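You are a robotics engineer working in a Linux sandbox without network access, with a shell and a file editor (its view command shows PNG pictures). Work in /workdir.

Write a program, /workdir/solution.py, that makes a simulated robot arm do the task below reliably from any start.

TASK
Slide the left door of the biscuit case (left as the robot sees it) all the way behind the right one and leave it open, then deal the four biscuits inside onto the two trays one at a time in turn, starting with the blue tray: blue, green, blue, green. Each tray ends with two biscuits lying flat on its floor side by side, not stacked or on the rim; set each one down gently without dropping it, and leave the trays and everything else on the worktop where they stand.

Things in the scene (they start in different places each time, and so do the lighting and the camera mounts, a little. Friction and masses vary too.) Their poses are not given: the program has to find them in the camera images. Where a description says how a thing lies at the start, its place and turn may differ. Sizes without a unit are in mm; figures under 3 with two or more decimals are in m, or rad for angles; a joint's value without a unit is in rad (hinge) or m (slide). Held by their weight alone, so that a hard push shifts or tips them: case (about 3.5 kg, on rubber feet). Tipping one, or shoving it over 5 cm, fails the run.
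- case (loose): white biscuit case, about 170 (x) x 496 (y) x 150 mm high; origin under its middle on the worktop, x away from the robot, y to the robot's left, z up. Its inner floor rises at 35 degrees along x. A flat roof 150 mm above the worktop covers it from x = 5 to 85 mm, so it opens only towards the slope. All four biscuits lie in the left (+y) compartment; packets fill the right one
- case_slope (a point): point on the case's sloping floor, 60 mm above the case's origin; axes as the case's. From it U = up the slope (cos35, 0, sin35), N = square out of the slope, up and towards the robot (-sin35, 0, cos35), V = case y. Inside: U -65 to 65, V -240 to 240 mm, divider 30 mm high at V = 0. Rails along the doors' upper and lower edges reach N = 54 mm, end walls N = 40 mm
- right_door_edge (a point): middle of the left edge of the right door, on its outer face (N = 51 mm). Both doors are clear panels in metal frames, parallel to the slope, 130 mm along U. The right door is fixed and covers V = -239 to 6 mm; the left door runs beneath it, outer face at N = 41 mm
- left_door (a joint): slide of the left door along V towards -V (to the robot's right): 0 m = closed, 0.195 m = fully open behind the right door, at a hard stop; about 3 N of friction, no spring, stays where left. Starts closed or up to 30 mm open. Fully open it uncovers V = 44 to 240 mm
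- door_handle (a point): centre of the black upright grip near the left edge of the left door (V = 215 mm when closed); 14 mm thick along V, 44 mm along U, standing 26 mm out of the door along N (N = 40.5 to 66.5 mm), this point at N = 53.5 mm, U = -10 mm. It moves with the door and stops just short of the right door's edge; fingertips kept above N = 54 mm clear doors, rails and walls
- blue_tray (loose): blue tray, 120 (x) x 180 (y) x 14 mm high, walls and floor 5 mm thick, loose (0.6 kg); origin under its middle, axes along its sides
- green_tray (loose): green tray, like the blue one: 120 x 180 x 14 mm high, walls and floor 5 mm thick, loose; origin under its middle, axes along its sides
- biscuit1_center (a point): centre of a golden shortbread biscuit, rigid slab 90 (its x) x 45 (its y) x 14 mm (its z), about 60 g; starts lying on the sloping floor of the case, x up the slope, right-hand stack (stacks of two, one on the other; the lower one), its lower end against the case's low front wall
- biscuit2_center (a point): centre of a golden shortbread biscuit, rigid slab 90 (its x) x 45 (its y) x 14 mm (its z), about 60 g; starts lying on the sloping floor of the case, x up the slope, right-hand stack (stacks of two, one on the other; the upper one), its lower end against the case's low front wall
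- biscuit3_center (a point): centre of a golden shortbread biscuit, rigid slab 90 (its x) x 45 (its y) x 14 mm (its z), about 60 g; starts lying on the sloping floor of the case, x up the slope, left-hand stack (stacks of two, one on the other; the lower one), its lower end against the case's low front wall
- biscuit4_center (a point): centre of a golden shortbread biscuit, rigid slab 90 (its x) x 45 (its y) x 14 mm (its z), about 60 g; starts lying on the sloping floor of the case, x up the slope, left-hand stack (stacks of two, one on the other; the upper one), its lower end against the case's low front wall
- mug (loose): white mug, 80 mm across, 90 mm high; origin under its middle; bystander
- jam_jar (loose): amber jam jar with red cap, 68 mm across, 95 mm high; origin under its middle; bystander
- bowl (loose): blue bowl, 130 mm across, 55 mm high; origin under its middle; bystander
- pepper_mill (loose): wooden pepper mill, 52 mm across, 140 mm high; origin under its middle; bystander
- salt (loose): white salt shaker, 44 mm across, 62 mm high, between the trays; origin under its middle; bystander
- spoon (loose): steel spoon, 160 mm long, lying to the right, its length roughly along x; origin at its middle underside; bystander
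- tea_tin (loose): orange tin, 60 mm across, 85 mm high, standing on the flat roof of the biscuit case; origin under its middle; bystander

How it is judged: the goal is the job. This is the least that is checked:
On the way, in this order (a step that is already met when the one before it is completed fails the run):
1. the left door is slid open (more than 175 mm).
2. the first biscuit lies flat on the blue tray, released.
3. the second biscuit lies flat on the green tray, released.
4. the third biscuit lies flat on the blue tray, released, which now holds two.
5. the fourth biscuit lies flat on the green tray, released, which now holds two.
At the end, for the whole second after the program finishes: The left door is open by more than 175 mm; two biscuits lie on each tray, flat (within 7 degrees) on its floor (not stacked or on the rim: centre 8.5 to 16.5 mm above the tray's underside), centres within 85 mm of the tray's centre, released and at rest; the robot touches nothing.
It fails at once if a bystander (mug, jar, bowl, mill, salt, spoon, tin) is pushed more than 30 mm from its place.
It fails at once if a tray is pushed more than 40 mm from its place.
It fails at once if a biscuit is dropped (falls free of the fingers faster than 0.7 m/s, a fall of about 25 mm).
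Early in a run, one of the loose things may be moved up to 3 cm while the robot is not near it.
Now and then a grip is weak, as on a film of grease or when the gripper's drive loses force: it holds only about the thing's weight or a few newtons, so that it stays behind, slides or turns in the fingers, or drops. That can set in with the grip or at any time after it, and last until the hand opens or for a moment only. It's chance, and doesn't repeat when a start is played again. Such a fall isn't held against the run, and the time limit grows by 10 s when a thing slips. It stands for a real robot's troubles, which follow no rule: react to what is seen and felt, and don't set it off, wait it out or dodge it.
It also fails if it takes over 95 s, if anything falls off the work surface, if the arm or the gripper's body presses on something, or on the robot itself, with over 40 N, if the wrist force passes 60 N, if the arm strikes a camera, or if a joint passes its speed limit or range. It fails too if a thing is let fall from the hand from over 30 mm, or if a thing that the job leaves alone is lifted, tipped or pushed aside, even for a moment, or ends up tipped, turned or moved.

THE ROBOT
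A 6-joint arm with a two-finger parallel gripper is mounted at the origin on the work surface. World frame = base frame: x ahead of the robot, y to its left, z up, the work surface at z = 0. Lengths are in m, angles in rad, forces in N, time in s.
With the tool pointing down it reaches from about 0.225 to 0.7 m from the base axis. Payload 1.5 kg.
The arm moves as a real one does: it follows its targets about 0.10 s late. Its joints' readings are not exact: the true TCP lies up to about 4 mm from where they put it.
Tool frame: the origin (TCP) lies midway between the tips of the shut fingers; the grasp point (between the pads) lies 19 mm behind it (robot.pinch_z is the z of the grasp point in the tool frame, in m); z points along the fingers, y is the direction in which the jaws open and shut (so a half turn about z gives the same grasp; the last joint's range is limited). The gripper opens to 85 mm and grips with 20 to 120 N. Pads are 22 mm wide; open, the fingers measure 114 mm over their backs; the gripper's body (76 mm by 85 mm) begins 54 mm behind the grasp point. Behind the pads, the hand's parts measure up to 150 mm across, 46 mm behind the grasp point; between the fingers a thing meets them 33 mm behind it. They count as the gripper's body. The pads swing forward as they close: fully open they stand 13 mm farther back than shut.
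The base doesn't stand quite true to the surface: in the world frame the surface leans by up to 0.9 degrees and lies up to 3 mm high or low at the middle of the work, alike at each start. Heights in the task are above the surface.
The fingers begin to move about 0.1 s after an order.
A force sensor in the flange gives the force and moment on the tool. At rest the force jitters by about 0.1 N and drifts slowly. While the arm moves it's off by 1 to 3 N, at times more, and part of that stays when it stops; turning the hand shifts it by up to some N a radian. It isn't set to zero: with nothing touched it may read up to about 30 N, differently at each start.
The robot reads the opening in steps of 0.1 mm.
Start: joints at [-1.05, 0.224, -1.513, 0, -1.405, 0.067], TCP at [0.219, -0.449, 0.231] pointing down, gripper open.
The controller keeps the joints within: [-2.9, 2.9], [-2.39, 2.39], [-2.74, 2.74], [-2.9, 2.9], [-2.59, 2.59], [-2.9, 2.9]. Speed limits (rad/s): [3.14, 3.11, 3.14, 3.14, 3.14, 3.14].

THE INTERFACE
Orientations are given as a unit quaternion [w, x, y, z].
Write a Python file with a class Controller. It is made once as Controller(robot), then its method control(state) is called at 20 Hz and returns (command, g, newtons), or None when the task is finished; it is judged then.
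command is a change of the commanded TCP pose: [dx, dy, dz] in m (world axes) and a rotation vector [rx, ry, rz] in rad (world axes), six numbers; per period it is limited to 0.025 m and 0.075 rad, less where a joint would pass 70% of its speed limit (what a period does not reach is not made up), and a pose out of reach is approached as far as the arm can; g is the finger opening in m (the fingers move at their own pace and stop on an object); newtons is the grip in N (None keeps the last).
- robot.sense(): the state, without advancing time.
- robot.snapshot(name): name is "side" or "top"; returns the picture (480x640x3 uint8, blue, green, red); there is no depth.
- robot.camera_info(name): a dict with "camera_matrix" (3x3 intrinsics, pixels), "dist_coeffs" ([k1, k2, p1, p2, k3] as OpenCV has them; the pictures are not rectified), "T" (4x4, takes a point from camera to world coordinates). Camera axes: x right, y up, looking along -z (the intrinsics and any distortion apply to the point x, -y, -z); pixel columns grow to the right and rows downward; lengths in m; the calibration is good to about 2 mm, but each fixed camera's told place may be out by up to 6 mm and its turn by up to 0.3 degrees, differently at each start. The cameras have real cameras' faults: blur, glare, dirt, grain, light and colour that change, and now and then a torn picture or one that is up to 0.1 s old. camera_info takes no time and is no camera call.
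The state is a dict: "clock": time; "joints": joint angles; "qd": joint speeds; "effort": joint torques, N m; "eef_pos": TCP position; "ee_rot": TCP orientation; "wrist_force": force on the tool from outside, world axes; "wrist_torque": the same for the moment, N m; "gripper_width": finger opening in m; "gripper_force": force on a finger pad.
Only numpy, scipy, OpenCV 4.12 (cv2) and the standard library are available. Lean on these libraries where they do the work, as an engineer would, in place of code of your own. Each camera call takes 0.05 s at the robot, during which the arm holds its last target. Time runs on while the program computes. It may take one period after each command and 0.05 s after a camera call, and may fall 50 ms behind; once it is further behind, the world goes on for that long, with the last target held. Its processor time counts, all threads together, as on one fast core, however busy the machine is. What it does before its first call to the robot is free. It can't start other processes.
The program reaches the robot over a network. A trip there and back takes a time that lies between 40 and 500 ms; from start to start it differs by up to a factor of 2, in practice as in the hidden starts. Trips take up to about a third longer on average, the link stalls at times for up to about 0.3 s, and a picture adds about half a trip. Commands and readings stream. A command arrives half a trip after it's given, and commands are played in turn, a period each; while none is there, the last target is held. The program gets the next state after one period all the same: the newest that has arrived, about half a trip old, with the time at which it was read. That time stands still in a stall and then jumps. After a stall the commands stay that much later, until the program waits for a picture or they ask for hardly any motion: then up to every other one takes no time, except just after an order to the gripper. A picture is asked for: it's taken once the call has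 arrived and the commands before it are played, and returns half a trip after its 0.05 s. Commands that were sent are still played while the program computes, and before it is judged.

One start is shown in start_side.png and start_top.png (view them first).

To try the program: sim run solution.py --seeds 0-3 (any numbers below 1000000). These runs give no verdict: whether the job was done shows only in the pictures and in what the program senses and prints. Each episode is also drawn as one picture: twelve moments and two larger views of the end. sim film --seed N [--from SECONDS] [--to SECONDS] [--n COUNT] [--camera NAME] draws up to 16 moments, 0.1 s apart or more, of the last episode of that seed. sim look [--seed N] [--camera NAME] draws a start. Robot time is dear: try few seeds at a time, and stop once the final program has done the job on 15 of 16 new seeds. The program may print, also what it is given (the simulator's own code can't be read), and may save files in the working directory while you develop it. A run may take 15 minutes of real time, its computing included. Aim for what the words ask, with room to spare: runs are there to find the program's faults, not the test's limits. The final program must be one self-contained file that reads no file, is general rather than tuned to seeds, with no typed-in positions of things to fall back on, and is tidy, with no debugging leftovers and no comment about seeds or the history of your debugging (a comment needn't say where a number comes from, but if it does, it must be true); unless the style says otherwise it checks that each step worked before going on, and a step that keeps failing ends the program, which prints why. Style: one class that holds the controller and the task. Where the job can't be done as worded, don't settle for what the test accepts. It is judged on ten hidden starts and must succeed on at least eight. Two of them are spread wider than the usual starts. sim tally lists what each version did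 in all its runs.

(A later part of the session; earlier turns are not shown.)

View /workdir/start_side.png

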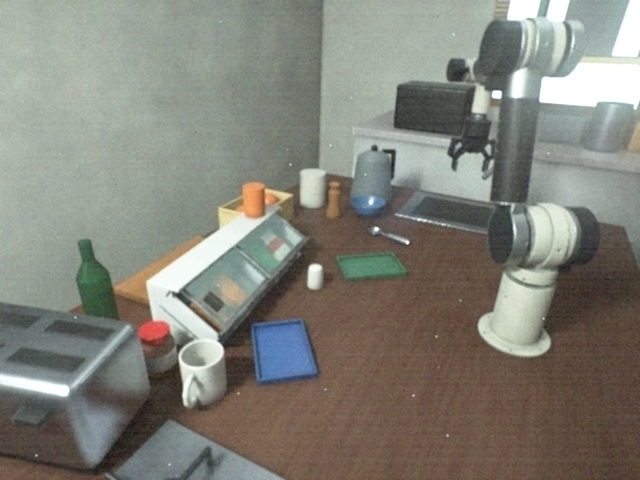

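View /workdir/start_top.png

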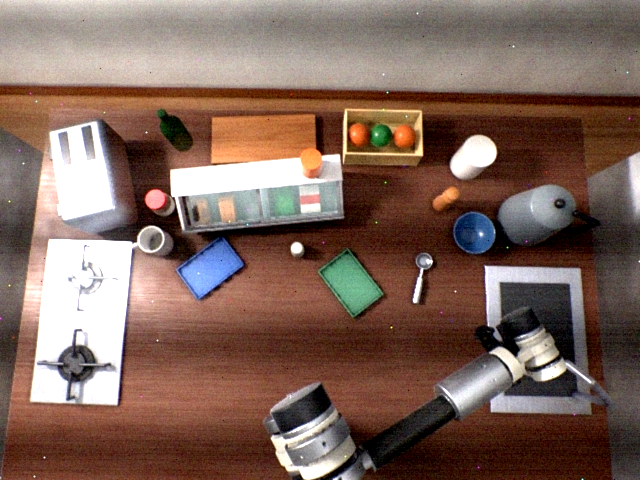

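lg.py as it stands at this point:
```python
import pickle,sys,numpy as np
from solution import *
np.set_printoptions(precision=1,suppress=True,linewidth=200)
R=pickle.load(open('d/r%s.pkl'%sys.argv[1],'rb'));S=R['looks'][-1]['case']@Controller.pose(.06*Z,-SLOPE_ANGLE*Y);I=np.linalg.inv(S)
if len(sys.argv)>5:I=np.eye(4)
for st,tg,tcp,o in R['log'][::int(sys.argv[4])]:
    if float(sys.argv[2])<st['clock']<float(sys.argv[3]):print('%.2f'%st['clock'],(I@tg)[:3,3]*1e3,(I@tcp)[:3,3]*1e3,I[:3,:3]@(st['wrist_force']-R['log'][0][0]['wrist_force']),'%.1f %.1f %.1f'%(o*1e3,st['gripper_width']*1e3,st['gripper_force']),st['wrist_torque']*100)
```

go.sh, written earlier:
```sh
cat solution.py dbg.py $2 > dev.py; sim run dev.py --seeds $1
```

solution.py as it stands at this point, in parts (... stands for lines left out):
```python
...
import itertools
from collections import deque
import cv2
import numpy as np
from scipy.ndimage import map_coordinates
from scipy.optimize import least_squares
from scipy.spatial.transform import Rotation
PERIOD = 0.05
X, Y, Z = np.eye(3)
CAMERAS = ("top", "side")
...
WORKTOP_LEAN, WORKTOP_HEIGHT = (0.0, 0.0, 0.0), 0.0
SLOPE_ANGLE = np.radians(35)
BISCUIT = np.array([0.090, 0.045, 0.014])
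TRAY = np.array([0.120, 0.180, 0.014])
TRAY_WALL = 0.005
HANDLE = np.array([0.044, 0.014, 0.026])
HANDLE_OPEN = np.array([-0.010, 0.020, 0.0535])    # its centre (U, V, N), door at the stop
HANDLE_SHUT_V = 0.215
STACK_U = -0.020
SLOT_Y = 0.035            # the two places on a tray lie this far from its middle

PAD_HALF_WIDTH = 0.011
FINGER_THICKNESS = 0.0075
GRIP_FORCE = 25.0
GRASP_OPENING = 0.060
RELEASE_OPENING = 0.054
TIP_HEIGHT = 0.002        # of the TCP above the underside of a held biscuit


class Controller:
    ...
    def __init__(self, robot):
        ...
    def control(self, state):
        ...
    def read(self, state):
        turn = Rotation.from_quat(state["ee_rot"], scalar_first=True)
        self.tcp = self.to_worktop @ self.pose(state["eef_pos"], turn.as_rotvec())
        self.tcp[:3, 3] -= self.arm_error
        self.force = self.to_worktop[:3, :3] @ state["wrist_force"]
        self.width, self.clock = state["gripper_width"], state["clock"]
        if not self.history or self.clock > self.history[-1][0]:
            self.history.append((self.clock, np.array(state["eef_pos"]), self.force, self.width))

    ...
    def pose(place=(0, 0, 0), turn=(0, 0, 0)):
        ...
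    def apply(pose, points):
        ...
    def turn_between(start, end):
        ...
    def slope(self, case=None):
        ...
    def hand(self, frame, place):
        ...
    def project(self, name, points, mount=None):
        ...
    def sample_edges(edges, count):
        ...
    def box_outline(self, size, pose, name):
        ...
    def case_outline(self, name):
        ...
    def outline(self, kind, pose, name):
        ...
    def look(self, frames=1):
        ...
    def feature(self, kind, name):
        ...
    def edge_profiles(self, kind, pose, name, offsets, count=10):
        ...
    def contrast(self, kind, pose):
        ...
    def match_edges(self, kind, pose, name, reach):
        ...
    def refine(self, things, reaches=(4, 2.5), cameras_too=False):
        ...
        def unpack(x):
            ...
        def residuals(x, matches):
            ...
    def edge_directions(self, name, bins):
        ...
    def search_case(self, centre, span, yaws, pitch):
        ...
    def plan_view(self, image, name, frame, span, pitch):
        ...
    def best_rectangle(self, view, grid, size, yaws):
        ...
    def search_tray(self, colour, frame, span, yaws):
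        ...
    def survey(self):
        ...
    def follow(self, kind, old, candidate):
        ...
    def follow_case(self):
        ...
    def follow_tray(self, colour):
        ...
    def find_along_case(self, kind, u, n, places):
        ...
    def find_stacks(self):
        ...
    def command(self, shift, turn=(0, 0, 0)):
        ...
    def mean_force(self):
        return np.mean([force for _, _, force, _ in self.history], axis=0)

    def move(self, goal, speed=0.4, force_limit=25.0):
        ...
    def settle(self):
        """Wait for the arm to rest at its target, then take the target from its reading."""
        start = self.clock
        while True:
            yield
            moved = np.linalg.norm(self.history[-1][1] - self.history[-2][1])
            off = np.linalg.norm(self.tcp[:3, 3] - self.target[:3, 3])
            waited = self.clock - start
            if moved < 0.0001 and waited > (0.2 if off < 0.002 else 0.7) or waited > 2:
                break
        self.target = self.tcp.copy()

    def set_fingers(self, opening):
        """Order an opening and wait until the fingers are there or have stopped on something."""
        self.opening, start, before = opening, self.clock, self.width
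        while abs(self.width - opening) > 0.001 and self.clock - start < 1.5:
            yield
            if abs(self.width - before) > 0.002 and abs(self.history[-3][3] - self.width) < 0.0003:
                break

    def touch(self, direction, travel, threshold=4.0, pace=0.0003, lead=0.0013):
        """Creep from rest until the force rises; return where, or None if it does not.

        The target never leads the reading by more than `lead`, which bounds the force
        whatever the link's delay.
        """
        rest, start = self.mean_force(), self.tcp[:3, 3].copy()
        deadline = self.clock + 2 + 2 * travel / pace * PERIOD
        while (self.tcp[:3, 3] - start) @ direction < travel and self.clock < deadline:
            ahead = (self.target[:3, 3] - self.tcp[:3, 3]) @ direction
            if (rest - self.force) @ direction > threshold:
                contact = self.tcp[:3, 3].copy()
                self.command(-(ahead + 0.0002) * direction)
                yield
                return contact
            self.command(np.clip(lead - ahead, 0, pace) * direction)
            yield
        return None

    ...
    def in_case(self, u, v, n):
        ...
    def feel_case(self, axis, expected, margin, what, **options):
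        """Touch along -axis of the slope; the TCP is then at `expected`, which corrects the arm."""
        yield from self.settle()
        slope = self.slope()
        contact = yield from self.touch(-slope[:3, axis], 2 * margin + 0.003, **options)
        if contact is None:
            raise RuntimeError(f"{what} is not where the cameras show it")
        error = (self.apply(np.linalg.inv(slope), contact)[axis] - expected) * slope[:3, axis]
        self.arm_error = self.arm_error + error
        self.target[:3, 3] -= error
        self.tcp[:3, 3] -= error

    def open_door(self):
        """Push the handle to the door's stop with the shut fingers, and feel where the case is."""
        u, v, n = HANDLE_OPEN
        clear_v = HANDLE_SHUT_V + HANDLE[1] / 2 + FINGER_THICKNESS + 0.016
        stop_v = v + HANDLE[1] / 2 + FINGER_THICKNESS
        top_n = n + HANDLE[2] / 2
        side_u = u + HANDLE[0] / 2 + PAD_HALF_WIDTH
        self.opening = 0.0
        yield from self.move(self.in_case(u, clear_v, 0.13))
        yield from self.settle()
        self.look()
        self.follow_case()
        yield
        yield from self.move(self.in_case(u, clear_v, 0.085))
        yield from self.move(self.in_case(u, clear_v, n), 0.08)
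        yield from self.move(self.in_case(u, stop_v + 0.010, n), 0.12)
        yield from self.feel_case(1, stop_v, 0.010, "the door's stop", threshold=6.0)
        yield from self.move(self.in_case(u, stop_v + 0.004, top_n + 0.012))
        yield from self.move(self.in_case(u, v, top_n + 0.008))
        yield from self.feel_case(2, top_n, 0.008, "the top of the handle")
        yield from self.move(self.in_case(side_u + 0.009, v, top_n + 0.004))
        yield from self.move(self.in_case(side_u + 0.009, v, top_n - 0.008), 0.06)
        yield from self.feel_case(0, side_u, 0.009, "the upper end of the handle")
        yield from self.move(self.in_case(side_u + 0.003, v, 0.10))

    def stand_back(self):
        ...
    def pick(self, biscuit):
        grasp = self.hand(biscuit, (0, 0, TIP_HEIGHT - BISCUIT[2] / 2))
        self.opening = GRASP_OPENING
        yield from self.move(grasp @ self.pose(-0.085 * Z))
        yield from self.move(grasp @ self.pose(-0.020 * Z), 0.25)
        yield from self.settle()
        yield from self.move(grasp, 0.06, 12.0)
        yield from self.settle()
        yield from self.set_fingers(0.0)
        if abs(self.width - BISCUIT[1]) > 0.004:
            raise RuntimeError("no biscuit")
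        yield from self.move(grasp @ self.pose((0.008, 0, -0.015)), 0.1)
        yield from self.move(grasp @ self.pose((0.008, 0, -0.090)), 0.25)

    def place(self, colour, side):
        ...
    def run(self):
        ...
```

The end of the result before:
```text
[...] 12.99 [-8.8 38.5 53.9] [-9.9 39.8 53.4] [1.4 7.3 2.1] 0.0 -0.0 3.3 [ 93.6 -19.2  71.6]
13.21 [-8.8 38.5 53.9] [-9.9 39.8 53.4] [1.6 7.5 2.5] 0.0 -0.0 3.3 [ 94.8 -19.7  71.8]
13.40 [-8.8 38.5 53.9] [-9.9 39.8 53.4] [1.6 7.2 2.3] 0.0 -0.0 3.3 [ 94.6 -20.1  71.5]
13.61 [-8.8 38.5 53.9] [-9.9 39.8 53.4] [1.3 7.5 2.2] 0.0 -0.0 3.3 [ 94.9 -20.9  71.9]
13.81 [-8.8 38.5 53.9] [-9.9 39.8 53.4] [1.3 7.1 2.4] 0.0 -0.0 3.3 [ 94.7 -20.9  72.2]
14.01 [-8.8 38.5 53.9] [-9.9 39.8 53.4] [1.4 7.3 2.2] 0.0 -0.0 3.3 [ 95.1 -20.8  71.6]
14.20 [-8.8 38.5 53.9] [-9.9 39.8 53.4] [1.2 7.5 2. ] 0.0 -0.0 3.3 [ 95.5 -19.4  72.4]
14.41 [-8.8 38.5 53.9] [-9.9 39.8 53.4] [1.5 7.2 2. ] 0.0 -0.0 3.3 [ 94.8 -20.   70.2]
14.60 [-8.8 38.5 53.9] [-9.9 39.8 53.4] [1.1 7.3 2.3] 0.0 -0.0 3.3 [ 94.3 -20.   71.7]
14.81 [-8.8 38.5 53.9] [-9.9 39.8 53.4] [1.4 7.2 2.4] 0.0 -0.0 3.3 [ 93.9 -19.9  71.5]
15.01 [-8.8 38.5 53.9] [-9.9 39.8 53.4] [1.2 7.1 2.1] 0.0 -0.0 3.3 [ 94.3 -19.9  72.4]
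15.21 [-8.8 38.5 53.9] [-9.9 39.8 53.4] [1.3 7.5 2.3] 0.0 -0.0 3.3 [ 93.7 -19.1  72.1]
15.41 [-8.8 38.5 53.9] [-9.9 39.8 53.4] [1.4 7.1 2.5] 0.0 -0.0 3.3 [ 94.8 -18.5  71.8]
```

```bash
cd /workdir; python3 - <<'E'
s=open('solution.py').read()
def rep(a,b):
    global s
    assert a in s,a
    s=s.replace(a,b)
rep('''        self.force = self.to_worktop[:3, :3] @ state["wrist_force"]
''','''        self.force, torque = [state["wrist_force"], state["wrist_torque"]] @ self.to_worktop[:3, :3].T
        # Sideways loads on the fingertips show far more cleanly in the moment than in the force.
        self.side_force = np.cross(torque, self.tcp[:3, 2]) / SENSOR_TO_TCP
''')
rep('''self.history.append((self.clock, np.array(state["eef_pos"]), self.force, self.width))''','''self.history.append((self.clock, np.array(state["eef_pos"]), self.force, self.width, self.side_force))''')
rep("[force for _, _, force, _ in self.history]","[h[2] for h in self.history]")
rep("GRIP_FORCE = 25.0","SENSOR_TO_TCP = 0.17\nGRIP_FORCE = 25.0")
rep('''            if moved < 0.0001 and waited > (0.2 if off < 0.002 else 0.7) or waited > 2:
                break
        self.target = self.tcp.copy()
''','''            if moved < 0.0003 and off < 0.0015:
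                return
            if waited > 1.5:
                print('RESYNC',off); self.target = self.tcp.copy(); return
''')
rep('''        rest, start = self.mean_force(), self.tcp[:3, 3].copy()
        deadline = self.clock + 2 + 2 * travel / pace * PERIOD
        while (self.tcp[:3, 3] - start) @ direction < travel and self.clock < deadline:
            ahead = (self.target[:3, 3] - self.tcp[:3, 3]) @ direction
            if (rest - self.force) @ direction > threshold:''','''        sideways = abs(direction @ self.tcp[:3, 2]) < 0.5
        rest, start = np.mean([h[4 if sideways else 2] for h in self.history], axis=0), self.target[:3, 3].copy()
        deadline = self.clock + 2 + 2 * travel / pace * PERIOD
        while (self.tcp[:3, 3] - start) @ direction < travel and self.clock < deadline:
            ahead = (self.target[:3, 3] - self.tcp[:3, 3]) @ direction
            if (rest - (self.side_force if sideways else self.force)) @ direction > threshold:''')
rep("threshold=4.0, pace=0.0003, lead=0.0013","threshold=5.0, pace=0.0003, lead=0.0018")
rep('''        yield from self.settle()
        slope = self.slope()
''','''        slope = self.slope()
''')
rep('''"the door's stop", threshold=6.0)''','''"the door's stop", threshold=3.0, pace=0.0006, lead=0.003)''')
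rep('''        yield from self.feel_case(2,''','''        yield from self.settle()
        yield from self.feel_case(2,''')
rep('''        yield from self.feel_case(0, side_u, 0.009, "the upper end of the handle")''','''        yield from self.settle()
        yield from self.feel_case(0, side_u, 0.009, "the upper end of the handle", threshold=2.5, pace=0.0004, lead=0.0022)''')
rep("        yield from self.move(self.in_case(u, clear_v, 0.085))","        yield from self.move(self.in_case(u, clear_v, 0.075),0.15)")
rep("-0.020 * Z), 0.25)","-0.020 * Z), 0.15)")
rep("-0.090)), 0.25)","-0.090)), 0.15)")
open('solution.py','w').write(s)
E
cat > cal.py <<'E'
    def open_door(s):
        yield from Base.open_door(s); print('arm_error',s.arm_error*1e3,'UVN',s.arm_error@s.slope()[:3,:3]*1e3)
        I=np.linalg.inv(s.slope());S=s.slope()
        yield from s.move(s.in_case(-.05,.02,.08),.1);yield from s.move(s.in_case(-.05,.02,.0585),.06);yield from s.settle()
        r=yield from s.touch(S[:3,0],.015,2.5,.0004,.0022);print('lowU',s.apply(I,r)*1e3)
        yield from s.move(s.in_case(-.05,.02,.09),.1);yield from s.move(s.in_case(-.01,.222,.09),.2);yield from s.move(s.in_case(-.01,.222,.033),.06);yield from s.settle()
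        r=yield from s.touch(S[:3,1],.02,2.5,.0006,.003);print('wallV',s.apply(I,r)*1e3)
        yield from s.move(s.in_case(-.01,.222,.10),.1)
E
bash go.sh 2 cal.py
```

```text
seed 2: ran (71.88 s, 0.78 s of it while the program computed)
  peaks (forces smoothed over 0.04 s; joint_speed as a share of its limit): {'wrist_N': 23.34, 'joint_speed': 0.57}
  printed:
    tag 02349
    case [630.5   6.6   0.   -2.1] {'blue': array([ 446.3, -238.6,    7. ,  171.6]), 'green': array([355.9, 281.8,   7. ,  34.3])}
    8.1-9.1 touch [-0. -1. -0.] (array([593. ,  44.6,  98.5]), 'went 12.3', 'raw z 98.6') F [-0.3 -0.3  1.7  4.1  5.9] w -0.0
    10.1-10.6 touch [ 0.6 -0.  -0.8] (array([579.8,  28.1, 112.8]), 'went 2.3', 'raw z 112.8') F [-0.  -0.3 -0.1  8.2 14.6] w 0.0
    11.7-14.3 touch [-0.8  0.  -0.6] (array([611.8,  27.1, 118.5]), 'went 13.3', 'raw z 123.6') F [0.7 2.1 2.8 3.7 4.6] w 0.0
    arm_error [-8.   2.4  2.1] UVN [-5.4  2.1  6.3]
    16.5-17.8 touch [ 0.8 -0.   0.6] (array([562.4,  28.8,  83.6]), 'went 7.8', 'raw z 85.6') F [0.4 1.4 2.  3.5 4.4] w -0.0
    lowU [-42.9  19.7  58.8]
    21.3-21.8 touch [0. 1. 0.] (array([613. , 229.8,  82.3]), 'went 1.0', 'raw z 84.4') F [1.  2.3 2.7 3.9 5.4] w -0.0
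    wallV [ -8.2 222.4  33. ]
    stacks [array([101.5,  -0.8]), array([186.9,   0.1])]
    32.0-34.3 touch [-0. -0. -1.] (array([ 441.2, -273.6,    4.9]), 'went 9.6', 'raw z 6.9') F [0.3 0.1 0.9 6.6 7. ] w 44.4
    44.5-45.3 touch [-0. -0. -1.] (array([336.2, 310.5,  12.2]), 'went 2.1', 'raw z 14.3') F [-0.   1.1  2.2  5.3  8.7] w 43.9
    55.3-56.7 touch [-0. -0. -1.] (array([ 451.4, -204.2,    8.5]), 'went 5.9', 'raw z 10.6') F [-0.8 -0.4 -0.2  3.   7.7] w 43.9
    66.3-67.9 touch [-0. -0. -1.] (array([375.7, 252.8,   7.6]), 'went 6.9', 'raw z 9.6') F [-0.   0.1  0.6  3.2  8.9] w 44.2
    end 70.4833
seed 2 drawn, picture: /workdir/pics/film_15_2.png
1 run
```

View /workdir/pics/film_15_2.png

```bash
cd /workdir; python3 lg.py 02349 24.5 36 2; python3 lg.py 02349 43 47 1 w
```

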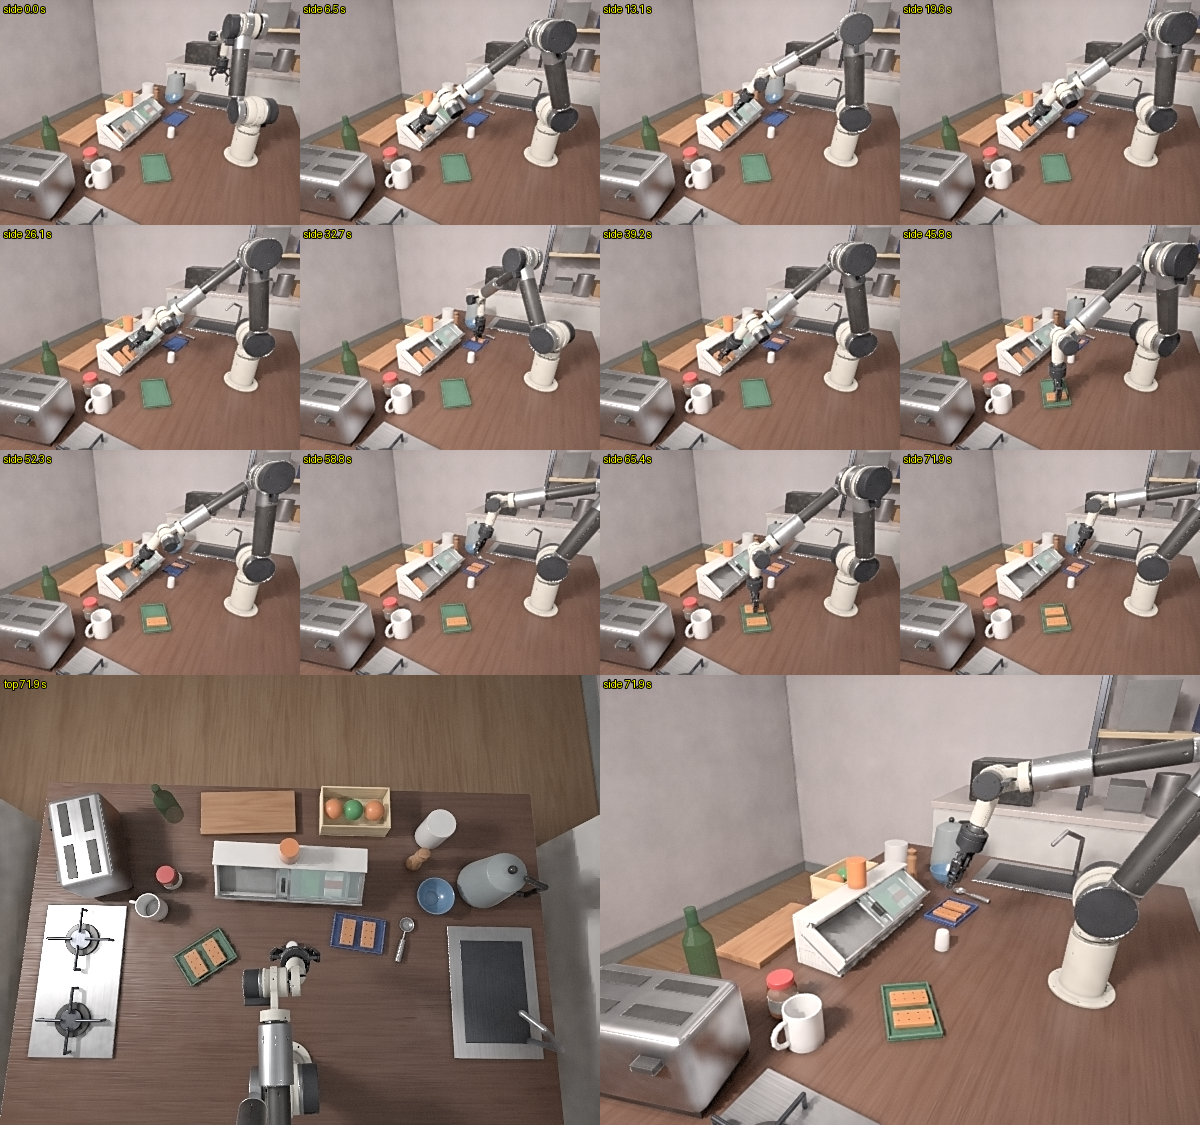

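```text
24.59 [-107.8  -14.4  233.3] [-123.5  -35.5  258.4] [0.4 2.1 0.9] 60.0 1.3 0.0 [25.6 12.4 -0.3]
24.69 [-92.3   6.  210. ] [-120.3  -31.7  254.1] [-1.3  0.3  1.6] 60.0 15.8 0.0 [22.5 16.8 -2.8]
24.79 [-76.   27.5 185.5] [-109.5  -20.3  240. ] [-0.6  0.9  1. ] 60.0 30.7 0.0 [21.4 16.9 -2.7]
24.89 [-59.8  48.9 161. ] [-96.5  -2.1 217.9] [0.4 2.3 0.5] 60.0 45.8 0.0 [26.2 14.4 -1.2]
24.98 [-43.6  70.3 136.6] [-85.7  16.4 194.4] [-1.   3.   1.1] 60.0 58.9 0.0 [25.1 20.2 -1. ]
25.06 [-29.8  88.5 115.8] [-74.4  31.9 175.7] [-1.4  2.1  1.4] 60.0 60.0 0.0 [26.2 19.5 -0.5]
25.19 [-21.8  99.  103.8] [-53.3  59.  143.8] [ 1.7  4.  -1.6] 60.0 60.0 0.0 [38.4  6.9  5.1]
25.28 [-20.  101.5 101. ] [-52.1  65.9 134.4] [-2.3  1.1  1.2] 60.0 60.0 0.0 [24.  33.7 -3.8]
25.39 [-20.  101.5  98.3] [-37.2  77.2 123.4] [-0.1  2.   1.5] 60.0 60.0 0.0 [25.2 17.  -1.5]
25.48 [-20.  101.5  88.2] [-29.1  89.3 108.6] [-0.3  2.   1.3] 60.0 60.0 0.0 [31.7 21.   2.7]
25.59 [-20.  101.5  75.1] [-27.2  95.2  99.9] [-0.9  2.   1. ] 60.0 60.0 0.0 [29.7 25.7 -0.3]
25.69 [-20.  101.5  61.9] [-23.9  97.3  99. ] [-0.2  1.3  2.4] 60.0 60.0 0.0 [26.7 25.3 -1.5]
25.79 [-20.  101.5  48.8] [-20.2 101.2  93.6] [-0.6  1.8  2.4] 60.0 60.0 0.0 [29.1 22.6  0. ]
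25.89 [-20.  101.5  38.7] [-20.3 102.7  81.1] [0.  1.9 0.9] 60.0 60.0 0.0 [26.3 24.9  0.5]
25.99 [-20.  101.5  36. ] [-21.3 102.7  67.4] [-0.5  1.5  0.6] 60.0 60.0 0.0 [26.7 26.4 -1.4]
26.09 [-20.  101.5  36. ] [-21.4 102.7  54.1] [-0.   1.4  2.1] 60.0 60.0 0.0 [26.3 26.1 -0.4]
26.18 [-20.  101.5  36. ] [-21.7 102.6  43.3] [-1.   1.8  1. ] 60.0 60.0 0.0 [25.4 25.  -2. ]
26.29 [-20.  101.5  36. ] [-22.2 102.1  36.6] [-1.2  1.9  0.7] 60.0 60.0 0.0 [26.1 25.9 -1. ]
26.39 [-20.  101.5  36. ] [-21.2 101.8  36.1] [-1.   1.7  1.4] 60.0 60.0 0.0 [25.1 24.5 -1.1]
26.49 [-20.  101.5  33.8] [-20.7 101.6  36.1] [-1.1  1.7  1.5] 60.0 60.0 0.0 [27.6 24.4 -2.1]
26.58 [-20.  101.5  28.6] [-20.4 101.4  36.1] [-1.1  1.2  1.4] 60.0 60.0 0.0 [27.9 26.5 -0.6]
26.69 [-20.  101.5  23.4] [-18.9 101.5  35.9] [-0.5  1.7  1.9] 60.0 60.0 0.0 [26.3 25.5 -0.5]
26.79 [-20.  101.5  18.2] [-17.9 101.7  31.9] [0.2 1.7 2.5] 60.0 60.0 0.0 [25.3 25.8  0.6]
26.89 [-20.  101.5  16. ] [-18.9 101.3  25.9] [-0.1  1.7  1.3] 60.0 60.0 0.0 [25.8 25.8 -1.3]
26.99 [-20.  101.5  16. ] [-19.6 101.1  20.2] [-1.3  2.5  1.4] 60.0 60.0 0.0 [27.5 26.3 -0.2]
27.08 [-20.  101.5  16. ] [-20.1 100.9  16.6] [-0.8  2.4  0.9] 60.0 60.0 0.0 [26.5 25.3 -1.5]
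27.18 [-20.  101.5  16. ] [-20.2 100.9  15.9] [-0.2  2.2  1.7] 0.0 60.0 0.0 [27.8 24.6 -0.2]
27.29 [-20.  101.5  16. ] [-20.2 101.   15.9] [-0.4  2.   1.7] 0.0 60.0 0.0 [27.2 25.9 -1.2]
27.39 [-20.  101.5  16. ] [-20.2 101.   15.9] [-0.9  2.1  1.4] 0.0 59.4 0.0 [26.  25.5 -1. ]
27.48 [-20.  101.5  16. ] [-20.2 100.9  15.9] [-0.6  1.9  1.8] 0.0 46.8 0.1 [26.1 24.9 -0.4]
27.59 [-20.  101.5  16. ] [-20.  101.   15.9] [-2.1  1.9 18.8] 0.0 44.4 24.1 [26.2 53.7 -1.9]
27.69 [-18.1 101.4  19.7] [-20.  101.   15.9] [-2.   2.  18.8] 0.0 44.4 24.1 [25.7 54.5 -1.3]
27.79 [-13.9 101.4  27.3] [-20.1 101.   15.9] [-1.7  2.  18.8] 0.0 44.4 24.1 [27.2 53.9 -2.3]
27.88 [-12.  101.3  31. ] [-19.8 101.1  16.4] [-1.5  1.5  0.9] 0.0 44.4 25.5 [25.3 35.7 -0.8]
27.99 [-12.  101.3  33.6] [-16.9  99.3  21.7] [-0.8  2.  -0. ] 0.0 44.4 25.5 [25.6 32.3 -0.4]
28.09 [-12.  101.3  43.8] [-12.1  99.1  28. ] [-0.7  2.1  1. ] 0.0 44.4 25.5 [26.2 26.8  1.5]
28.19 [-12.  101.3  57.9] [-10.9  99.4  31.2] [-1.   1.7  0.1] 0.0 44.4 25.5 [26.  34.  -1.1]
28.28 [-12.  101.3  72. ] [ -8.5 100.6  38.4] [-0.5  1.6 -0. ] 0.0 44.4 25.5 [29.3 28.  -0.4]
28.36 [-12.  101.3  86.2] [ -7.9 101.2  48.3] [-0.2  1.6  0.9] 0.0 44.4 25.5 [26.8 32.1  1. ]
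28.49 [-12.  101.3  99.2] [ -7.2 101.7  67.8] [-1.3  2.7  1.6] 0.0 44.4 25.5 [27.4 33.7 -0.2]
28.58 [-12.  101.3 105.6] [ -7.1 101.9  76.1] [-0.   2.4 -0.2] 0.0 44.4 25.5 [27.7 29.4  0.6]
28.68 [-12.2 100.7 106.1] [ -9.5 101.2  87.4] [-0.3  1.9 -0.8] 0.0 44.4 25.5 [27.4 32.9 -1.6]
28.79 [-14.7  90.4 107.4] [ -8.5 101.6 101.1] [0.3 2.4 1.4] 0.0 44.4 25.5 [27.  31.3 -0. ]
28.89 [-20.9  65.9 110.6] [ -8.3 101.8 107. ] [-0.7  2.5  0.7] 0.0 44.4 25.5 [28.7 30.3  0.7]
28.99 [-29.4  32.  114.9] [-11.4 100.9 107.2] [0.3 3.4 0.9] 0.0 44.4 25.5 [33.6 31.4  5.1]
29.08 [-38.3  -3.6 119.5] [-17.2  90.9 107.5] [0.1 3.  0. ] 0.0 44.4 25.5 [37.7 28.4  7.2]
29.19 [-47.3 -39.2 124.1] [-28.6  62.5 109.8] [-0.5  2.1  1.2] 0.0 44.4 25.5 [31.6 30.9  2.4]
29.28 [-56.2 -74.8 128.6] [-36.3  31.4 114. ] [-1.1  2.6  0.6] 0.0 44.4 25.5 [27.7 24.4 -0.5]
29.38 [ -65.1 -110.4  133.2] [-43.8  -4.2 119. ] [0.4 1.4 0. ] 0.0 44.4 25.5 [27.9 20.9  0.4]
29.48 [ -74.  -146.   137.8] [-50.7 -39.6 125.2] [ 0.9  1.9 -0. ] 0.0 44.4 25.5 [26.8 17.8 -0.3]
29.58 [ -83.  -181.6  142.4] [-57.7 -75.  130.9] [-0.   1.6  0.2] 0.0 44.4 25.5 [25.3 14.  -0.2]
29.68 [ -91.9 -217.2  147. ] [ -66.4 -110.5  135.5] [-0.8  2.8  0.8] 0.0 44.4 25.5 [27.6 11.4  0.3]
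29.79 [-100.4 -251.1  151.3] [ -75.8 -148.9  140.3] [-1.2  1.7 -0.6] 0.0 44.4 25.5 [28.4  7.   0.1]
29.89 [-106.5 -275.6  154.5] [ -84.3 -184.1  144.8] [-1.6  1.1  0.4] 0.0 44.4 25.5 [26.6  5.1 -0. ]
29.99 [-109.1 -285.9  155.8] [ -92.6 -217.9  148.9] [-0.6  0.3 -0.6] 0.0 44.4 25.5 [27.2  0.5 -0.1]
30.09 [-109.6 -286.6  155.5] [-100.3 -250.5  152.6] [-0.9 -0.1 -1.1] 0.0 44.4 25.5 [18.  -2.6  0.1]
30.18 [-114.  -286.6  149.1] [-105.7 -271.6  154.7] [-1.2  1.4 -0.2] 0.0 44.4 25.5 [14.6 -3.8 -0.6]
30.29 [-123.9 -286.6  135. ] [-108.7 -282.2  155.6] [-0.4  1.4 -0.8] 0.0 44.4 25.5 [20.6 -5.7  0. ]
30.39 [-136.1 -286.6  117.6] [-109.7 -283.6  155.3] [0.2 2.3 0.2] 0.0 44.4 25.5 [26.  -5.3 -1.2]
30.48 [-148.3 -286.6  100.2] [-110.7 -285.3  149.9] [0.7 1.3 1.8] 0.0 44.4 25.5 [24.5 -9.2  0.3]
30.59 [-159.8 -286.6   83.7] [-121. -286.  134.] [ 0.2  1.9 -0.1] 0.0 44.4 25.5 [24.7 -7.1 -0.1]
30.63 [-167.2 -286.6   73.2] [-126.6 -285.9  126.8] [-0.8  1.4  0.2] 0.0 44.4 25.5 [27.5 -5.5  0.2]
30.63 [-168.9 -286.6   70.7] [-126.6 -285.9  126.8] [-0.8  1.4  0.2] 0.0 44.4 25.5 [27.5 -5.5  0.2]
30.89 [-168.9 -286.6   70.7] [-157.3 -285.1   86.1] [-1.5  1.8 -1.4] 0.0 44.4 25.5 [25.1 -5.5  0.4]
30.99 [-168.9 -286.6   70.7] [-158.6 -285.6   84. ] [-0.2  1.4  0.4] 0.0 44.4 25.5 [29.3 -5.3 -0.1]
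31.09 [-168.9 -286.6   70.7] [-160.8 -287.2   77.8] [-0.1  1.1  0.1] 0.0 44.4 25.5 [ 25.6 -11.1  -1.1]
31.19 [-168.9 -286.6   70.7] [-167.9 -286.4   71.9] [-1.1  1.7 -0.6] 0.0 44.4 25.5 [27.2 -3.9  0.8]
31.28 [-169.1 -286.6   70.5] [-169.1 -286.4   70.9] [-0.2  1.8 -0.4] 0.0 44.4 25.5 [24.7 -6.5  1.6]
31.38 [-170.1 -286.6   69. ] [-169.  -286.5   70.8] [ 0.2  1.7 -0.3] 0.0 44.4 25.5 [26.8 -7.2  0. ]
31.49 [-171.2 -286.6   67.4] [-168.9 -286.6   70.8] [-0.3  1.8 -0.4] 0.0 44.4 25.5 [26.7 -6.4  0.5]
31.58 [-172.3 -286.6   65.8] [-168.4 -287.    70.3] [-0.2  1.5 -0.1] 0.0 44.4 25.5 [27.  -8.  -0.5]
31.68 [-173.  -286.6   64.9] [-169.  -287.1   68.8] [0.1 1.6 0. ] 0.0 44.4 25.5 [25.6 -7.5  0.4]
31.78 [-173.  -286.6   64.9] [-171.1 -287.    67.1] [-0.2  1.8  0. ] 0.0 44.4 25.5 [25.9 -6.9 -0.5]
31.89 [-173.  -286.6   64.9] [-172.5 -286.9   65.6] [-0.4  2.2 -0.5] 0.0 44.4 25.5 [27.  -6.5 -0.9]
31.99 [-173.1 -286.6   64.7] [-172.7 -286.8   65.3] [-0.4  1.8 -0.2] 0.0 44.4 25.5 [26.2 -6.9 -0.7]
32.09 [-173.5 -286.6   64.2] [-172.7 -286.9   65.3] [-0.6  1.7  0.1] 0.0 44.4 25.5 [25.7 -6.7 -1.1]
32.19 [-173.7 -286.6   63.8] [-172.6 -286.9   65.3] [-0.3  2.1 -0.4] 0.0 44.4 25.5 [26.5 -5.6  0.5]
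32.28 [-173.8 -286.6   63.7] [-172.5 -287.    65. ] [-0.2  2.1 -0.1] 0.0 44.4 25.5 [26.  -6.2  0.2]
32.39 [-174.1 -286.6   63.2] [-172.9 -287.    64.4] [-0.9  2.  -0.2] 0.0 44.4 25.5 [27.  -5.8 -0.4]
32.48 [-174.4 -286.6   62.9] [-173.1 -287.    64.2] [-0.5  1.8  0.3] 0.0 44.4 25.5 [26.4 -8.4 -0.4]
32.59 [-174.5 -286.6   62.7] [-173.7 -286.9   63.8] [-0.7  1.3  0.3] 0.0 44.4 25.5 [25.8 -7.2  0. ]
32.69 [-174.9 -286.6   62.2] [-174.2 -286.8   63.4] [-0.3  1.7 -0.3] 0.0 44.4 25.5 [27.1 -7.  -0.1]
32.79 [-175.2 -286.6   61.7] [-174.3 -286.8   63.3] [-0.3  1.8 -0.2] 0.0 44.4 25.5 [26.6 -7.1  0.1]
32.89 [-175.4 -286.6   61.4] [-174.4 -286.9   62.9] [-0.5  1.8  0.1] 0.0 44.4 25.5 [26.  -6.7 -1.2]
32.99 [-175.7 -286.6   61. ] [-174.6 -286.9   62.4] [-0.2  1.7  0.1] 0.0 44.4 25.5 [25.3 -6.5  0.7]
33.09 [-176.  -286.6   60.6] [-174.8 -287.    62. ] [-0.3  2.   0.2] 0.0 44.4 25.5 [26.  -7.3 -0.8]
33.19 [-176.2 -286.6   60.3] [-174.9 -287.    61.6] [-0.3  1.7 -0.2] 0.0 44.4 25.5 [24.6 -7.3 -1.1]
33.29 [-176.5 -286.6   59.9] [-175.5 -286.9   61.2] [-0.4  1.7 -0. ] 0.0 44.4 25.5 [24.9 -6.  -1. ]
33.39 [-176.9 -286.6   59.4] [-176.  -286.8   60.9] [-0.2  2.  -0.1] 0.0 44.4 25.5 [28.1 -5.  -0.5]
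33.49 [-177.1 -286.6   59. ] [-176.1 -286.8   60.5] [-0.4  1.9 -0.1] 0.0 44.4 25.5 [26.9 -7.1 -0.2]
33.59 [-177.4 -286.6   58.6] [-176.3 -286.9   60.1] [-0.7  2.  -0.1] 0.0 44.4 25.5 [26.  -6.5 -0.1]
33.69 [-177.7 -286.6   58.2] [-176.5 -286.9   59.6] [-0.5  1.6  0.3] 0.0 44.4 25.5 [25.6 -6.5 -0.2]
33.78 [-177.9 -286.6   57.9] [-176.6 -287.    59.3] [-0.4  1.9  0.6] 0.0 44.4 25.5 [25.9 -6.4  0.4]
33.89 [-178.2 -286.6   57.5] [-176.9 -287.    58.8] [-0.4  1.4  0.4] 0.0 44.4 25.5 [25.8 -7.7 -0.1]
33.99 [-178.5 -286.6   57. ] [-177.7 -286.8   58.5] [-0.2  1.3 -0.6] 0.0 44.4 25.5 [26.5 -6.2  0.2]
34.08 [-178.8 -286.6   56.6] [-177.8 -286.8   58.2] [ 0.1  1.9 -0.3] 0.0 44.4 25.5 [26.4 -6.2  1.6]
34.19 [-179.1 -286.6   56.2] [-178.  -286.9   57.7] [-0.1  1.6 -0.4] 0.0 44.4 25.5 [26.7 -6.6  0.6]
34.29 [-178.1 -286.6   57.6] [-178.1 -286.9   57.4] [3.2 2.4 5.1] 0.0 44.4 26.0 [29.1  7.8 -0.1]
34.39 [-178.1 -286.6   57.6] [-178.1 -287.    57.3] [4.3 2.8 8.4] 54.0 44.4 26.4 [29.6 25.7 -1. ]
34.47 [-178.1 -286.6   57.6] [-178.  -287.    57.3] [ 5.5  2.9 10.2] 54.0 44.4 26.5 [25.4 37.  -0.1]
34.59 [-178.1 -286.6   57.6] [-178.1 -287.    57.3] [ 5.2  3.1 10. ] 54.0 44.4 26.5 [27.4 36.1 -0.4]
34.69 [-177.8 -286.6   58.1] [-178.3 -286.9   57.2] [-0.2  1.8 -0.4] 54.0 53.7 0.0 [26.3 -5.9 -0.5]
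34.79 [-172.9 -286.6   65. ] [-178.2 -286.9   57.2] [-0.3  1.5  0.1] 54.0 54.0 0.0 [25.8 -7.2 -0.4]
34.89 [-161.8 -286.6   80.9] [-178.2 -286.9   57.2] [-0.2  1.7 -0.1] 54.0 54.0 0.0 [27.8 -7.3 -1.1]
34.99 [-147.3 -286.6  101.5] [-178.3 -286.9   57.2] [-0.2  1.8  0.1] 54.0 54.0 0.0 [27.2 -7.6 -0.5]
35.09 [-132.7 -286.6  122.4] [-177.9 -285.6   62.3] [-0.8  1.7 -1.3] 54.0 54.0 0.0 [25.8 -8.5 -0.1]
35.18 [-119.4 -286.6  141.5] [-171.7 -284.4   75.3] [-1.4  2.4 -1.9] 54.0 54.0 0.0 [28.2 -4.3  1.1]
35.29 [-111.2 -286.6  153.1] [-155.4 -285.    96.7] [-0.5  1.6 -0. ] 54.0 54.0 0.0 [26.8 -7.6 -0.3]
35.39 [-109.3 -286.6  155.9] [-139.6 -285.4  117.7] [-0.8  3.   1.5] 54.0 54.0 0.0 [26.9 -7.7 -0.1]
35.48 [-109.5 -282.7  157.4] [-126.5 -285.6  135.6] [-0.2  2.   0.6] 54.0 54.0 0.0 [27.3 -7.1  1.2]
35.59 [-110.5 -266.   164.2] [-115.2 -286.1  150.3] [-0.2  1.8  1.3] 54.0 54.0 0.0 [27.6 -7.1  0.5]
35.69 [-112.2 -237.3  175.9] [-111.2 -286.3  155.1] [ 0.3  1.9 -0.6] 54.0 54.0 0.0 [27.5 -7.7  0.3]
35.78 [-114.1 -203.5  189.6] [-109.8 -286.   157.2] [ 1.4  0.3 -0.1] 54.0 54.0 0.0 [ 14.5 -11.2  -0.9]
35.89 [-116.1 -169.6  203.3] [-111.4 -272.4  163.8] [ 0.6  0.4 -0.8] 54.0 54.0 0.0 [17.6 -9.6  0.8]
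35.98 [-118.1 -135.7  217.1] [-113.5 -248.3  173.4] [ 0.1  0.7 -0.1] 54.0 54.0 0.0 [21.5 -6.2  0.1]
43.02 [336.2 310.7  67.7] [336.8 310.9 120.6] [-0.6  2.2  1.4] 0.0 43.9 31.3 [25.   9.5 -4.3]
43.08 [336.2 310.7  57.1] [338.2 312.4 114.4] [-1.2  3.5  0.7] 0.0 43.9 31.3 [27.   6.6 -3.2]
43.12 [336.2 310.7  46.5] [338.3 312.5 107. ] [-1.3  2.8  1.1] 0.0 43.9 31.3 [24.1  9.9 -2.8]
43.17 [336.2 310.7  36.9] [337.9 312.1  94.8] [-0.6  2.5  0.7] 0.0 43.9 31.3 [23.6 11.2 -3.6]
43.23 [336.2 310.7  29.3] [337.6 311.8  83.7] [-0.4  3.1 -0.3] 0.0 43.9 31.3 [23.3 10.9 -2.1]
43.27 [336.2 310.7  24.1] [337.5 311.6  74.6] [-0.9  3.1  0.1] 0.0 43.9 31.3 [23.2 10.2 -2.9]
43.33 [336.2 310.7  21.5] [337.4 311.6  62.1] [-1.6  3.7  0. ] 0.0 43.9 31.3 [22.5  9.6 -3.2]
43.38 [336.2 310.7  21. ] [337.4 311.6  51.6] [-0.   3.4 -0.9] 0.0 43.9 31.3 [22.8 10.  -2.4]
43.42 [336.2 310.7  21. ] [337.3 311.5  43.4] [-0.2  4.1 -1.2] 0.0 43.9 31.3 [24.  10.2 -4. ]
43.48 [336.2 310.7  21. ] [337.  311.1  33.7] [-0.3  3.  -1.1] 0.0 43.9 31.3 [24.6  9.3 -3.1]
43.52 [336.2 310.7  21. ] [336.8 310.9  27.6] [-1.   3.1 -1. ] 0.0 43.9 31.3 [23.7 11.1 -3.3]
43.57 [336.2 310.7  21. ] [336.6 310.7  24.4] [-1.3  2.6 -0.9] 0.0 43.9 31.3 [24.2  9.5 -2.7]
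43.62 [336.2 310.7  21. ] [336.5 310.6  22.6] [-1.3  2.7 -0.8] 0.0 43.9 31.3 [24.1 10.5 -4.4]
43.67 [336.2 310.7  20.8] [336.7 310.7  22.4] [-1.   2.8 -0.4] 0.0 43.9 31.3 [24.3  9.5 -2.7]
43.73 [336.2 310.7  19.9] [336.8 310.9  22.3] [-1.3  2.9 -0.3] 0.0 43.9 31.3 [23.1 10.6 -3.6]
43.77 [336.2 310.7  18.9] [336.8 310.9  22.2] [-1.2  3.1 -0. ] 0.0 43.9 31.3 [23.8 10.7 -1.7]
43.80 [336.2 310.7  18. ] [336.7 310.8  22.1] [-1.1  3.1 -0.3] 0.0 43.9 31.3 [23.7 10.  -1.4]
43.80 [336.2 310.7  17. ] [336.7 310.8  22.1] [-1.1  3.1 -0.3] 0.0 43.9 31.3 [23.7 10.  -1.4]
43.80 [336.2 310.7  16.1] [336.7 310.8  22.1] [-1.1  3.1 -0.3] 0.0 43.9 31.3 [23.7 10.  -1.4]
43.80 [336.2 310.7  15.1] [336.7 310.8  22.1] [-1.1  3.1 -0.3] 0.0 43.9 31.3 [23.7 10.  -1.4]
44.02 [336.2 310.7  14.2] [336.6 310.9  21.5] [-1.   2.4 -0.5] 0.0 43.9 31.3 [25.4 10.3 -2.6]
44.07 [336.2 310.7  14. ] [336.5 310.9  21.4] [-1.   2.7 -0.7] 0.0 43.9 31.3 [25.4  9.5 -3.9]
44.12 [336.2 310.7  14. ] [336.6 310.9  21. ] [-0.9  2.4 -0.2] 0.0 43.9 31.3 [25.5  8.1 -3.9]
44.17 [336.2 310.7  14. ] [336.6 310.9  20.1] [-0.9  2.8 -1. ] 0.0 43.9 31.3 [24.2 10.6 -3. ]
44.23 [336.2 310.7  14. ] [336.4 310.8  18.9] [-1.6  2.5 -0.4] 0.0 43.9 31.3 [23.9 10.6 -4.1]
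44.27 [336.2 310.7  14. ] [336.3 310.6  17.7] [-1.   3.1 -0.2] 0.0 43.9 31.3 [23.6 10.4 -2.4]
44.32 [336.2 310.7  14. ] [336.2 310.6  16.7] [-1.7  2.7 -0.1] 0.0 43.9 31.3 [23.9 10.5 -3.2]
44.38 [336.2 310.7  14. ] [336.1 310.5  15.5] [-1.4  3.1 -0.3] 0.0 43.9 31.3 [23.4 10.  -3.4]
44.42 [336.2 310.7  14. ] [336.1 310.4  14.8] [-1.7  3.  -0.6] 0.0 43.9 31.3 [22.5 10.2 -4.3]
44.48 [336.2 310.7  14. ] [336.  310.3  14.4] [-1.5  2.7 -0.4] 0.0 43.9 31.3 [23.8 10.4 -2.8]
44.52 [336.2 310.7  13.7] [336.1 310.4  14.4] [-1.3  2.3 -0.1] 0.0 43.9 31.3 [24.7  8.7 -4.3]
44.57 [336.2 310.7  13.4] [336.1 310.4  14.3] [-1.4  2.8 -0.3] 0.0 43.9 31.3 [23.7  9.7 -4.5]
44.62 [336.2 310.7  13.1] [336.1 310.4  14.4] [-1.4  2.7  0.1] 0.0 43.9 31.3 [24.   9.8 -3.2]
44.67 [336.2 310.7  12.8] [336.1 310.4  14.4] [-1.5  2.9 -0.6] 0.0 43.9 31.3 [23.1  8.7 -4.2]
44.73 [336.2 310.7  12.6] [336.2 310.5  14.4] [-1.7  2.8 -0.3] 0.0 43.9 31.3 [22.3  9.3 -4.1]
44.77 [336.2 310.7  12.6] [336.3 310.6  14.4] [-1.2  2.6 -0. ] 0.0 43.9 31.3 [23.4 10.1 -4.5]
44.83 [336.2 310.7  12.5] [336.4 310.7  14.3] [-1.5  2.8 -0. ] 0.0 43.9 31.3 [24.4 10.4 -3.5]
44.87 [336.2 310.7  12.2] [336.4 310.8  14. ] [-1.6  3.2  0. ] 0.0 43.9 31.3 [23.8  9.5 -4.4]
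44.92 [336.2 310.7  11.9] [336.4 310.7  13.6] [-1.8  2.4 -0.1] 0.0 43.9 31.3 [23.5  8.6 -4.2]
44.98 [336.2 310.7  11.6] [336.4 310.7  13.3] [-1.7  2.5 -0.5] 0.0 43.9 31.3 [22.6  9.5 -4.1]
45.02 [336.2 310.7  11.4] [336.4 310.7  13.2] [-1.4  2.8 -0.6] 0.0 43.9 31.3 [24.4  8.8 -3.7]
45.07 [336.2 310.7  11.2] [336.3 310.6  13. ] [-1.3  3.  -0.4] 0.0 43.9 31.3 [24.3 10.5 -2.8]
45.12 [336.2 310.7  10.9] [336.1 310.4  12.6] [-1.3  3.2  0.7] 0.0 43.9 31.4 [29.5  8.8 -2.8]
45.17 [336.2 310.7  10.6] [336.1 310.4  12.4] [-1.7  2.5  1.8] 0.0 43.9 31.5 [26.1 11.3 -2.7]
45.23 [336.2 310.7  12.4] [336.2 310.5  12.2] [-2.4  1.9  4.9] 0.0 43.9 31.8 [23.9 21.3 -1.7]
45.27 [336.2 310.7  12.4] [336.2 310.5  12.2] [-2.7  1.5  8.3] 0.0 43.9 32.2 [21.  34.  -2.4]
45.32 [336.2 310.7  12.4] [336.2 310.5  12.2] [-2.7  1.5 10.5] 54.0 43.9 32.4 [18.6 40.1 -1.7]
45.38 [336.2 310.7  12.4] [336.2 310.5  12.2] [-2.9  1.  13.2] 54.0 43.9 32.7 [14.6 48.3 -1.1]
45.42 [336.2 310.7  12.4] [336.2 310.5  12.2] [-2.9  0.9 13.3] 54.0 43.9 32.7 [14.9 47.  -0.8]
45.48 [336.2 310.7  12.4] [336.2 310.5  12.2] [-3.3  1.2 13.3] 54.0 43.9 32.7 [14.9 47.8 -0.6]
45.49 [336.2 310.7  12.4] [336.2 310.5  12.2] [-2.8  1.2 13.3] 54.0 43.9 32.7 [15.3 48.8 -0.6]
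45.49 [336.2 310.7  12.4] [336.2 310.5  12.2] [-2.8  1.2 13.3] 54.0 43.9 32.7 [15.3 48.8 -0.6]
45.62 [336.2 310.7  13. ] [336.1 310.5  12. ] [-0.7  2.5  0.4] 54.0 53.7 0.0 [23.8  8.7 -2.9]
45.67 [336.2 310.7  16.1] [336.1 310.5  12. ] [-1.   2.7  0.2] 54.0 54.0 0.0 [25.3 10.3 -4.2]
45.72 [336.2 310.7  22.1] [336.1 310.5  12. ] [-0.8  2.6  0.4] 54.0 54.0 0.0 [25.2 10.7 -2.9]
45.77 [336.2 310.7  31.2] [336.1 310.4  12. ] [-1.1  2.4  0.4] 54.0 54.0 0.0 [25.5  9.7 -2.8]
45.83 [336.2 310.7  42.7] [336.1 310.4  12. ] [-1.1  2.6  0.1] 54.0 54.0 0.0 [24.4 10.6 -2.9]
45.88 [336.2 310.7  55.6] [336.1 310.4  12. ] [-0.9  2.6  0.2] 54.0 54.0 0.0 [23.8 10.2 -3.3]
45.92 [336.2 310.7  68.7] [336.1 310.4  12.1] [-0.7  3.2 -0.8] 54.0 54.0 0.0 [26.8  8.1 -2.8]
45.98 [336.2 310.7  81.9] [335.1 309.3  13.5] [-0.8  2.7 -1.4] 54.0 54.0 0.0 [25.8 10.5 -2.7]
46.02 [336.2 310.7  94.7] [333.5 307.5  17.8] [-1.9  2.6 -1.1] 54.0 54.0 0.0 [24.5  9.7 -4.5]
46.08 [336.2 310.7 106.2] [332.4 306.3  25.3] [-1.7  3.  -1.5] 54.0 54.0 0.0 [22.5 13.6 -3.4]
46.12 [336.2 310.7 115.3] [332.3 306.3  36.1] [-2.9  1.9 -1.4] 54.0 54.0 0.0 [24.3 11.3 -5.1]
46.17 [336.2 310.7 121.4] [332.8 306.8  48.8] [-0.4  3.1 -0.3] 54.0 54.0 0.0 [26.1 10.3 -2.4]
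46.23 [336.2 310.7 124.4] [333.3 307.4  62.3] [-0.8  3.3 -0.9] 54.0 54.0 0.0 [26.  10.4 -3.7]
46.27 [336.2 310.7 125. ] [333.7 307.8  75.9] [-1.8  2.8 -0.9] 54.0 54.0 0.0 [25.7 10.3 -2.4]
46.33 [336.3 310.  125.1] [334.  308.1  88.9] [-1.5  3.4 -0.8] 54.0 54.0 0.0 [24.7  9.8 -2.5]
46.38 [336.7 306.7 125.9] [334.3 308.5 100.7] [-1.9  2.6  0.3] 54.0 54.0 0.0 [24.3  9.8 -1.5]
46.42 [337.6 299.9 127.5] [334.7 308.8 110.4] [-1.5  2.2  1.1] 54.0 54.0 0.0 [23.9 10.9 -2.6]
46.48 [339.  289.4 129.8] [334.9 309.1 117.4] [-1.2  2.   1.2] 54.0 54.0 0.0 [23.6 10.6 -3.7]
46.52 [340.8 275.7 132.9] [335.1 309.3 121. ] [-1.9  2.4  0.1] 54.0 54.0 0.0 [24.1  9.7 -4.6]
46.57 [343.  259.6 136.6] [335.2 309.5 123. ] [-1.5  2.8 -0.7] 54.0 54.0 0.0 [25.5  9.5 -4.1]
46.62 [345.3 242.1 140.6] [335.2 309.4 123.9] [-1.8  2.9 -1.6] 54.0 54.0 0.0 [27.2 13.3 -2.5]
46.67 [347.6 224.5 144.5] [335.8 308.4 125.9] [-1.5  4.5 -0.5] 54.0 54.0 0.0 [38.8 10.5 -3.1]
46.72 [349.9 206.9 148.5] [336.2 303.8 127.6] [-1.4  4.3 -0.6] 54.0 54.0 0.0 [35.3  9.8 -3. ]
46.77 [352.3 189.3 152.5] [337.1 292.2 129.9] [-2.   4.  -0.5] 54.0 54.0 0.0 [33.7 11.  -3.5]
46.83 [354.6 171.7 156.5] [338.7 279.1 132.5] [-3.   3.8 -0.5] 54.0 54.0 0.0 [30.5  9.9 -4.1]
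46.88 [356.9 154.1 160.5] [340.6 263.5 135.9] [-1.7  3.1 -0.1] 54.0 54.0 0.0 [28.8 10.7 -3.1]
46.92 [359.3 136.5 164.5] [342.5 249.3 139.3] [-0.3  2.4 -1. ] 54.0 54.0 0.0 [26.6 10.6 -3. ]
46.97 [361.6 118.9 168.5] [344.8 231.8 143.5] [-0.8  1.8  0.3] 54.0 54.0 0.0 [24.4 11.1 -3.3]
```

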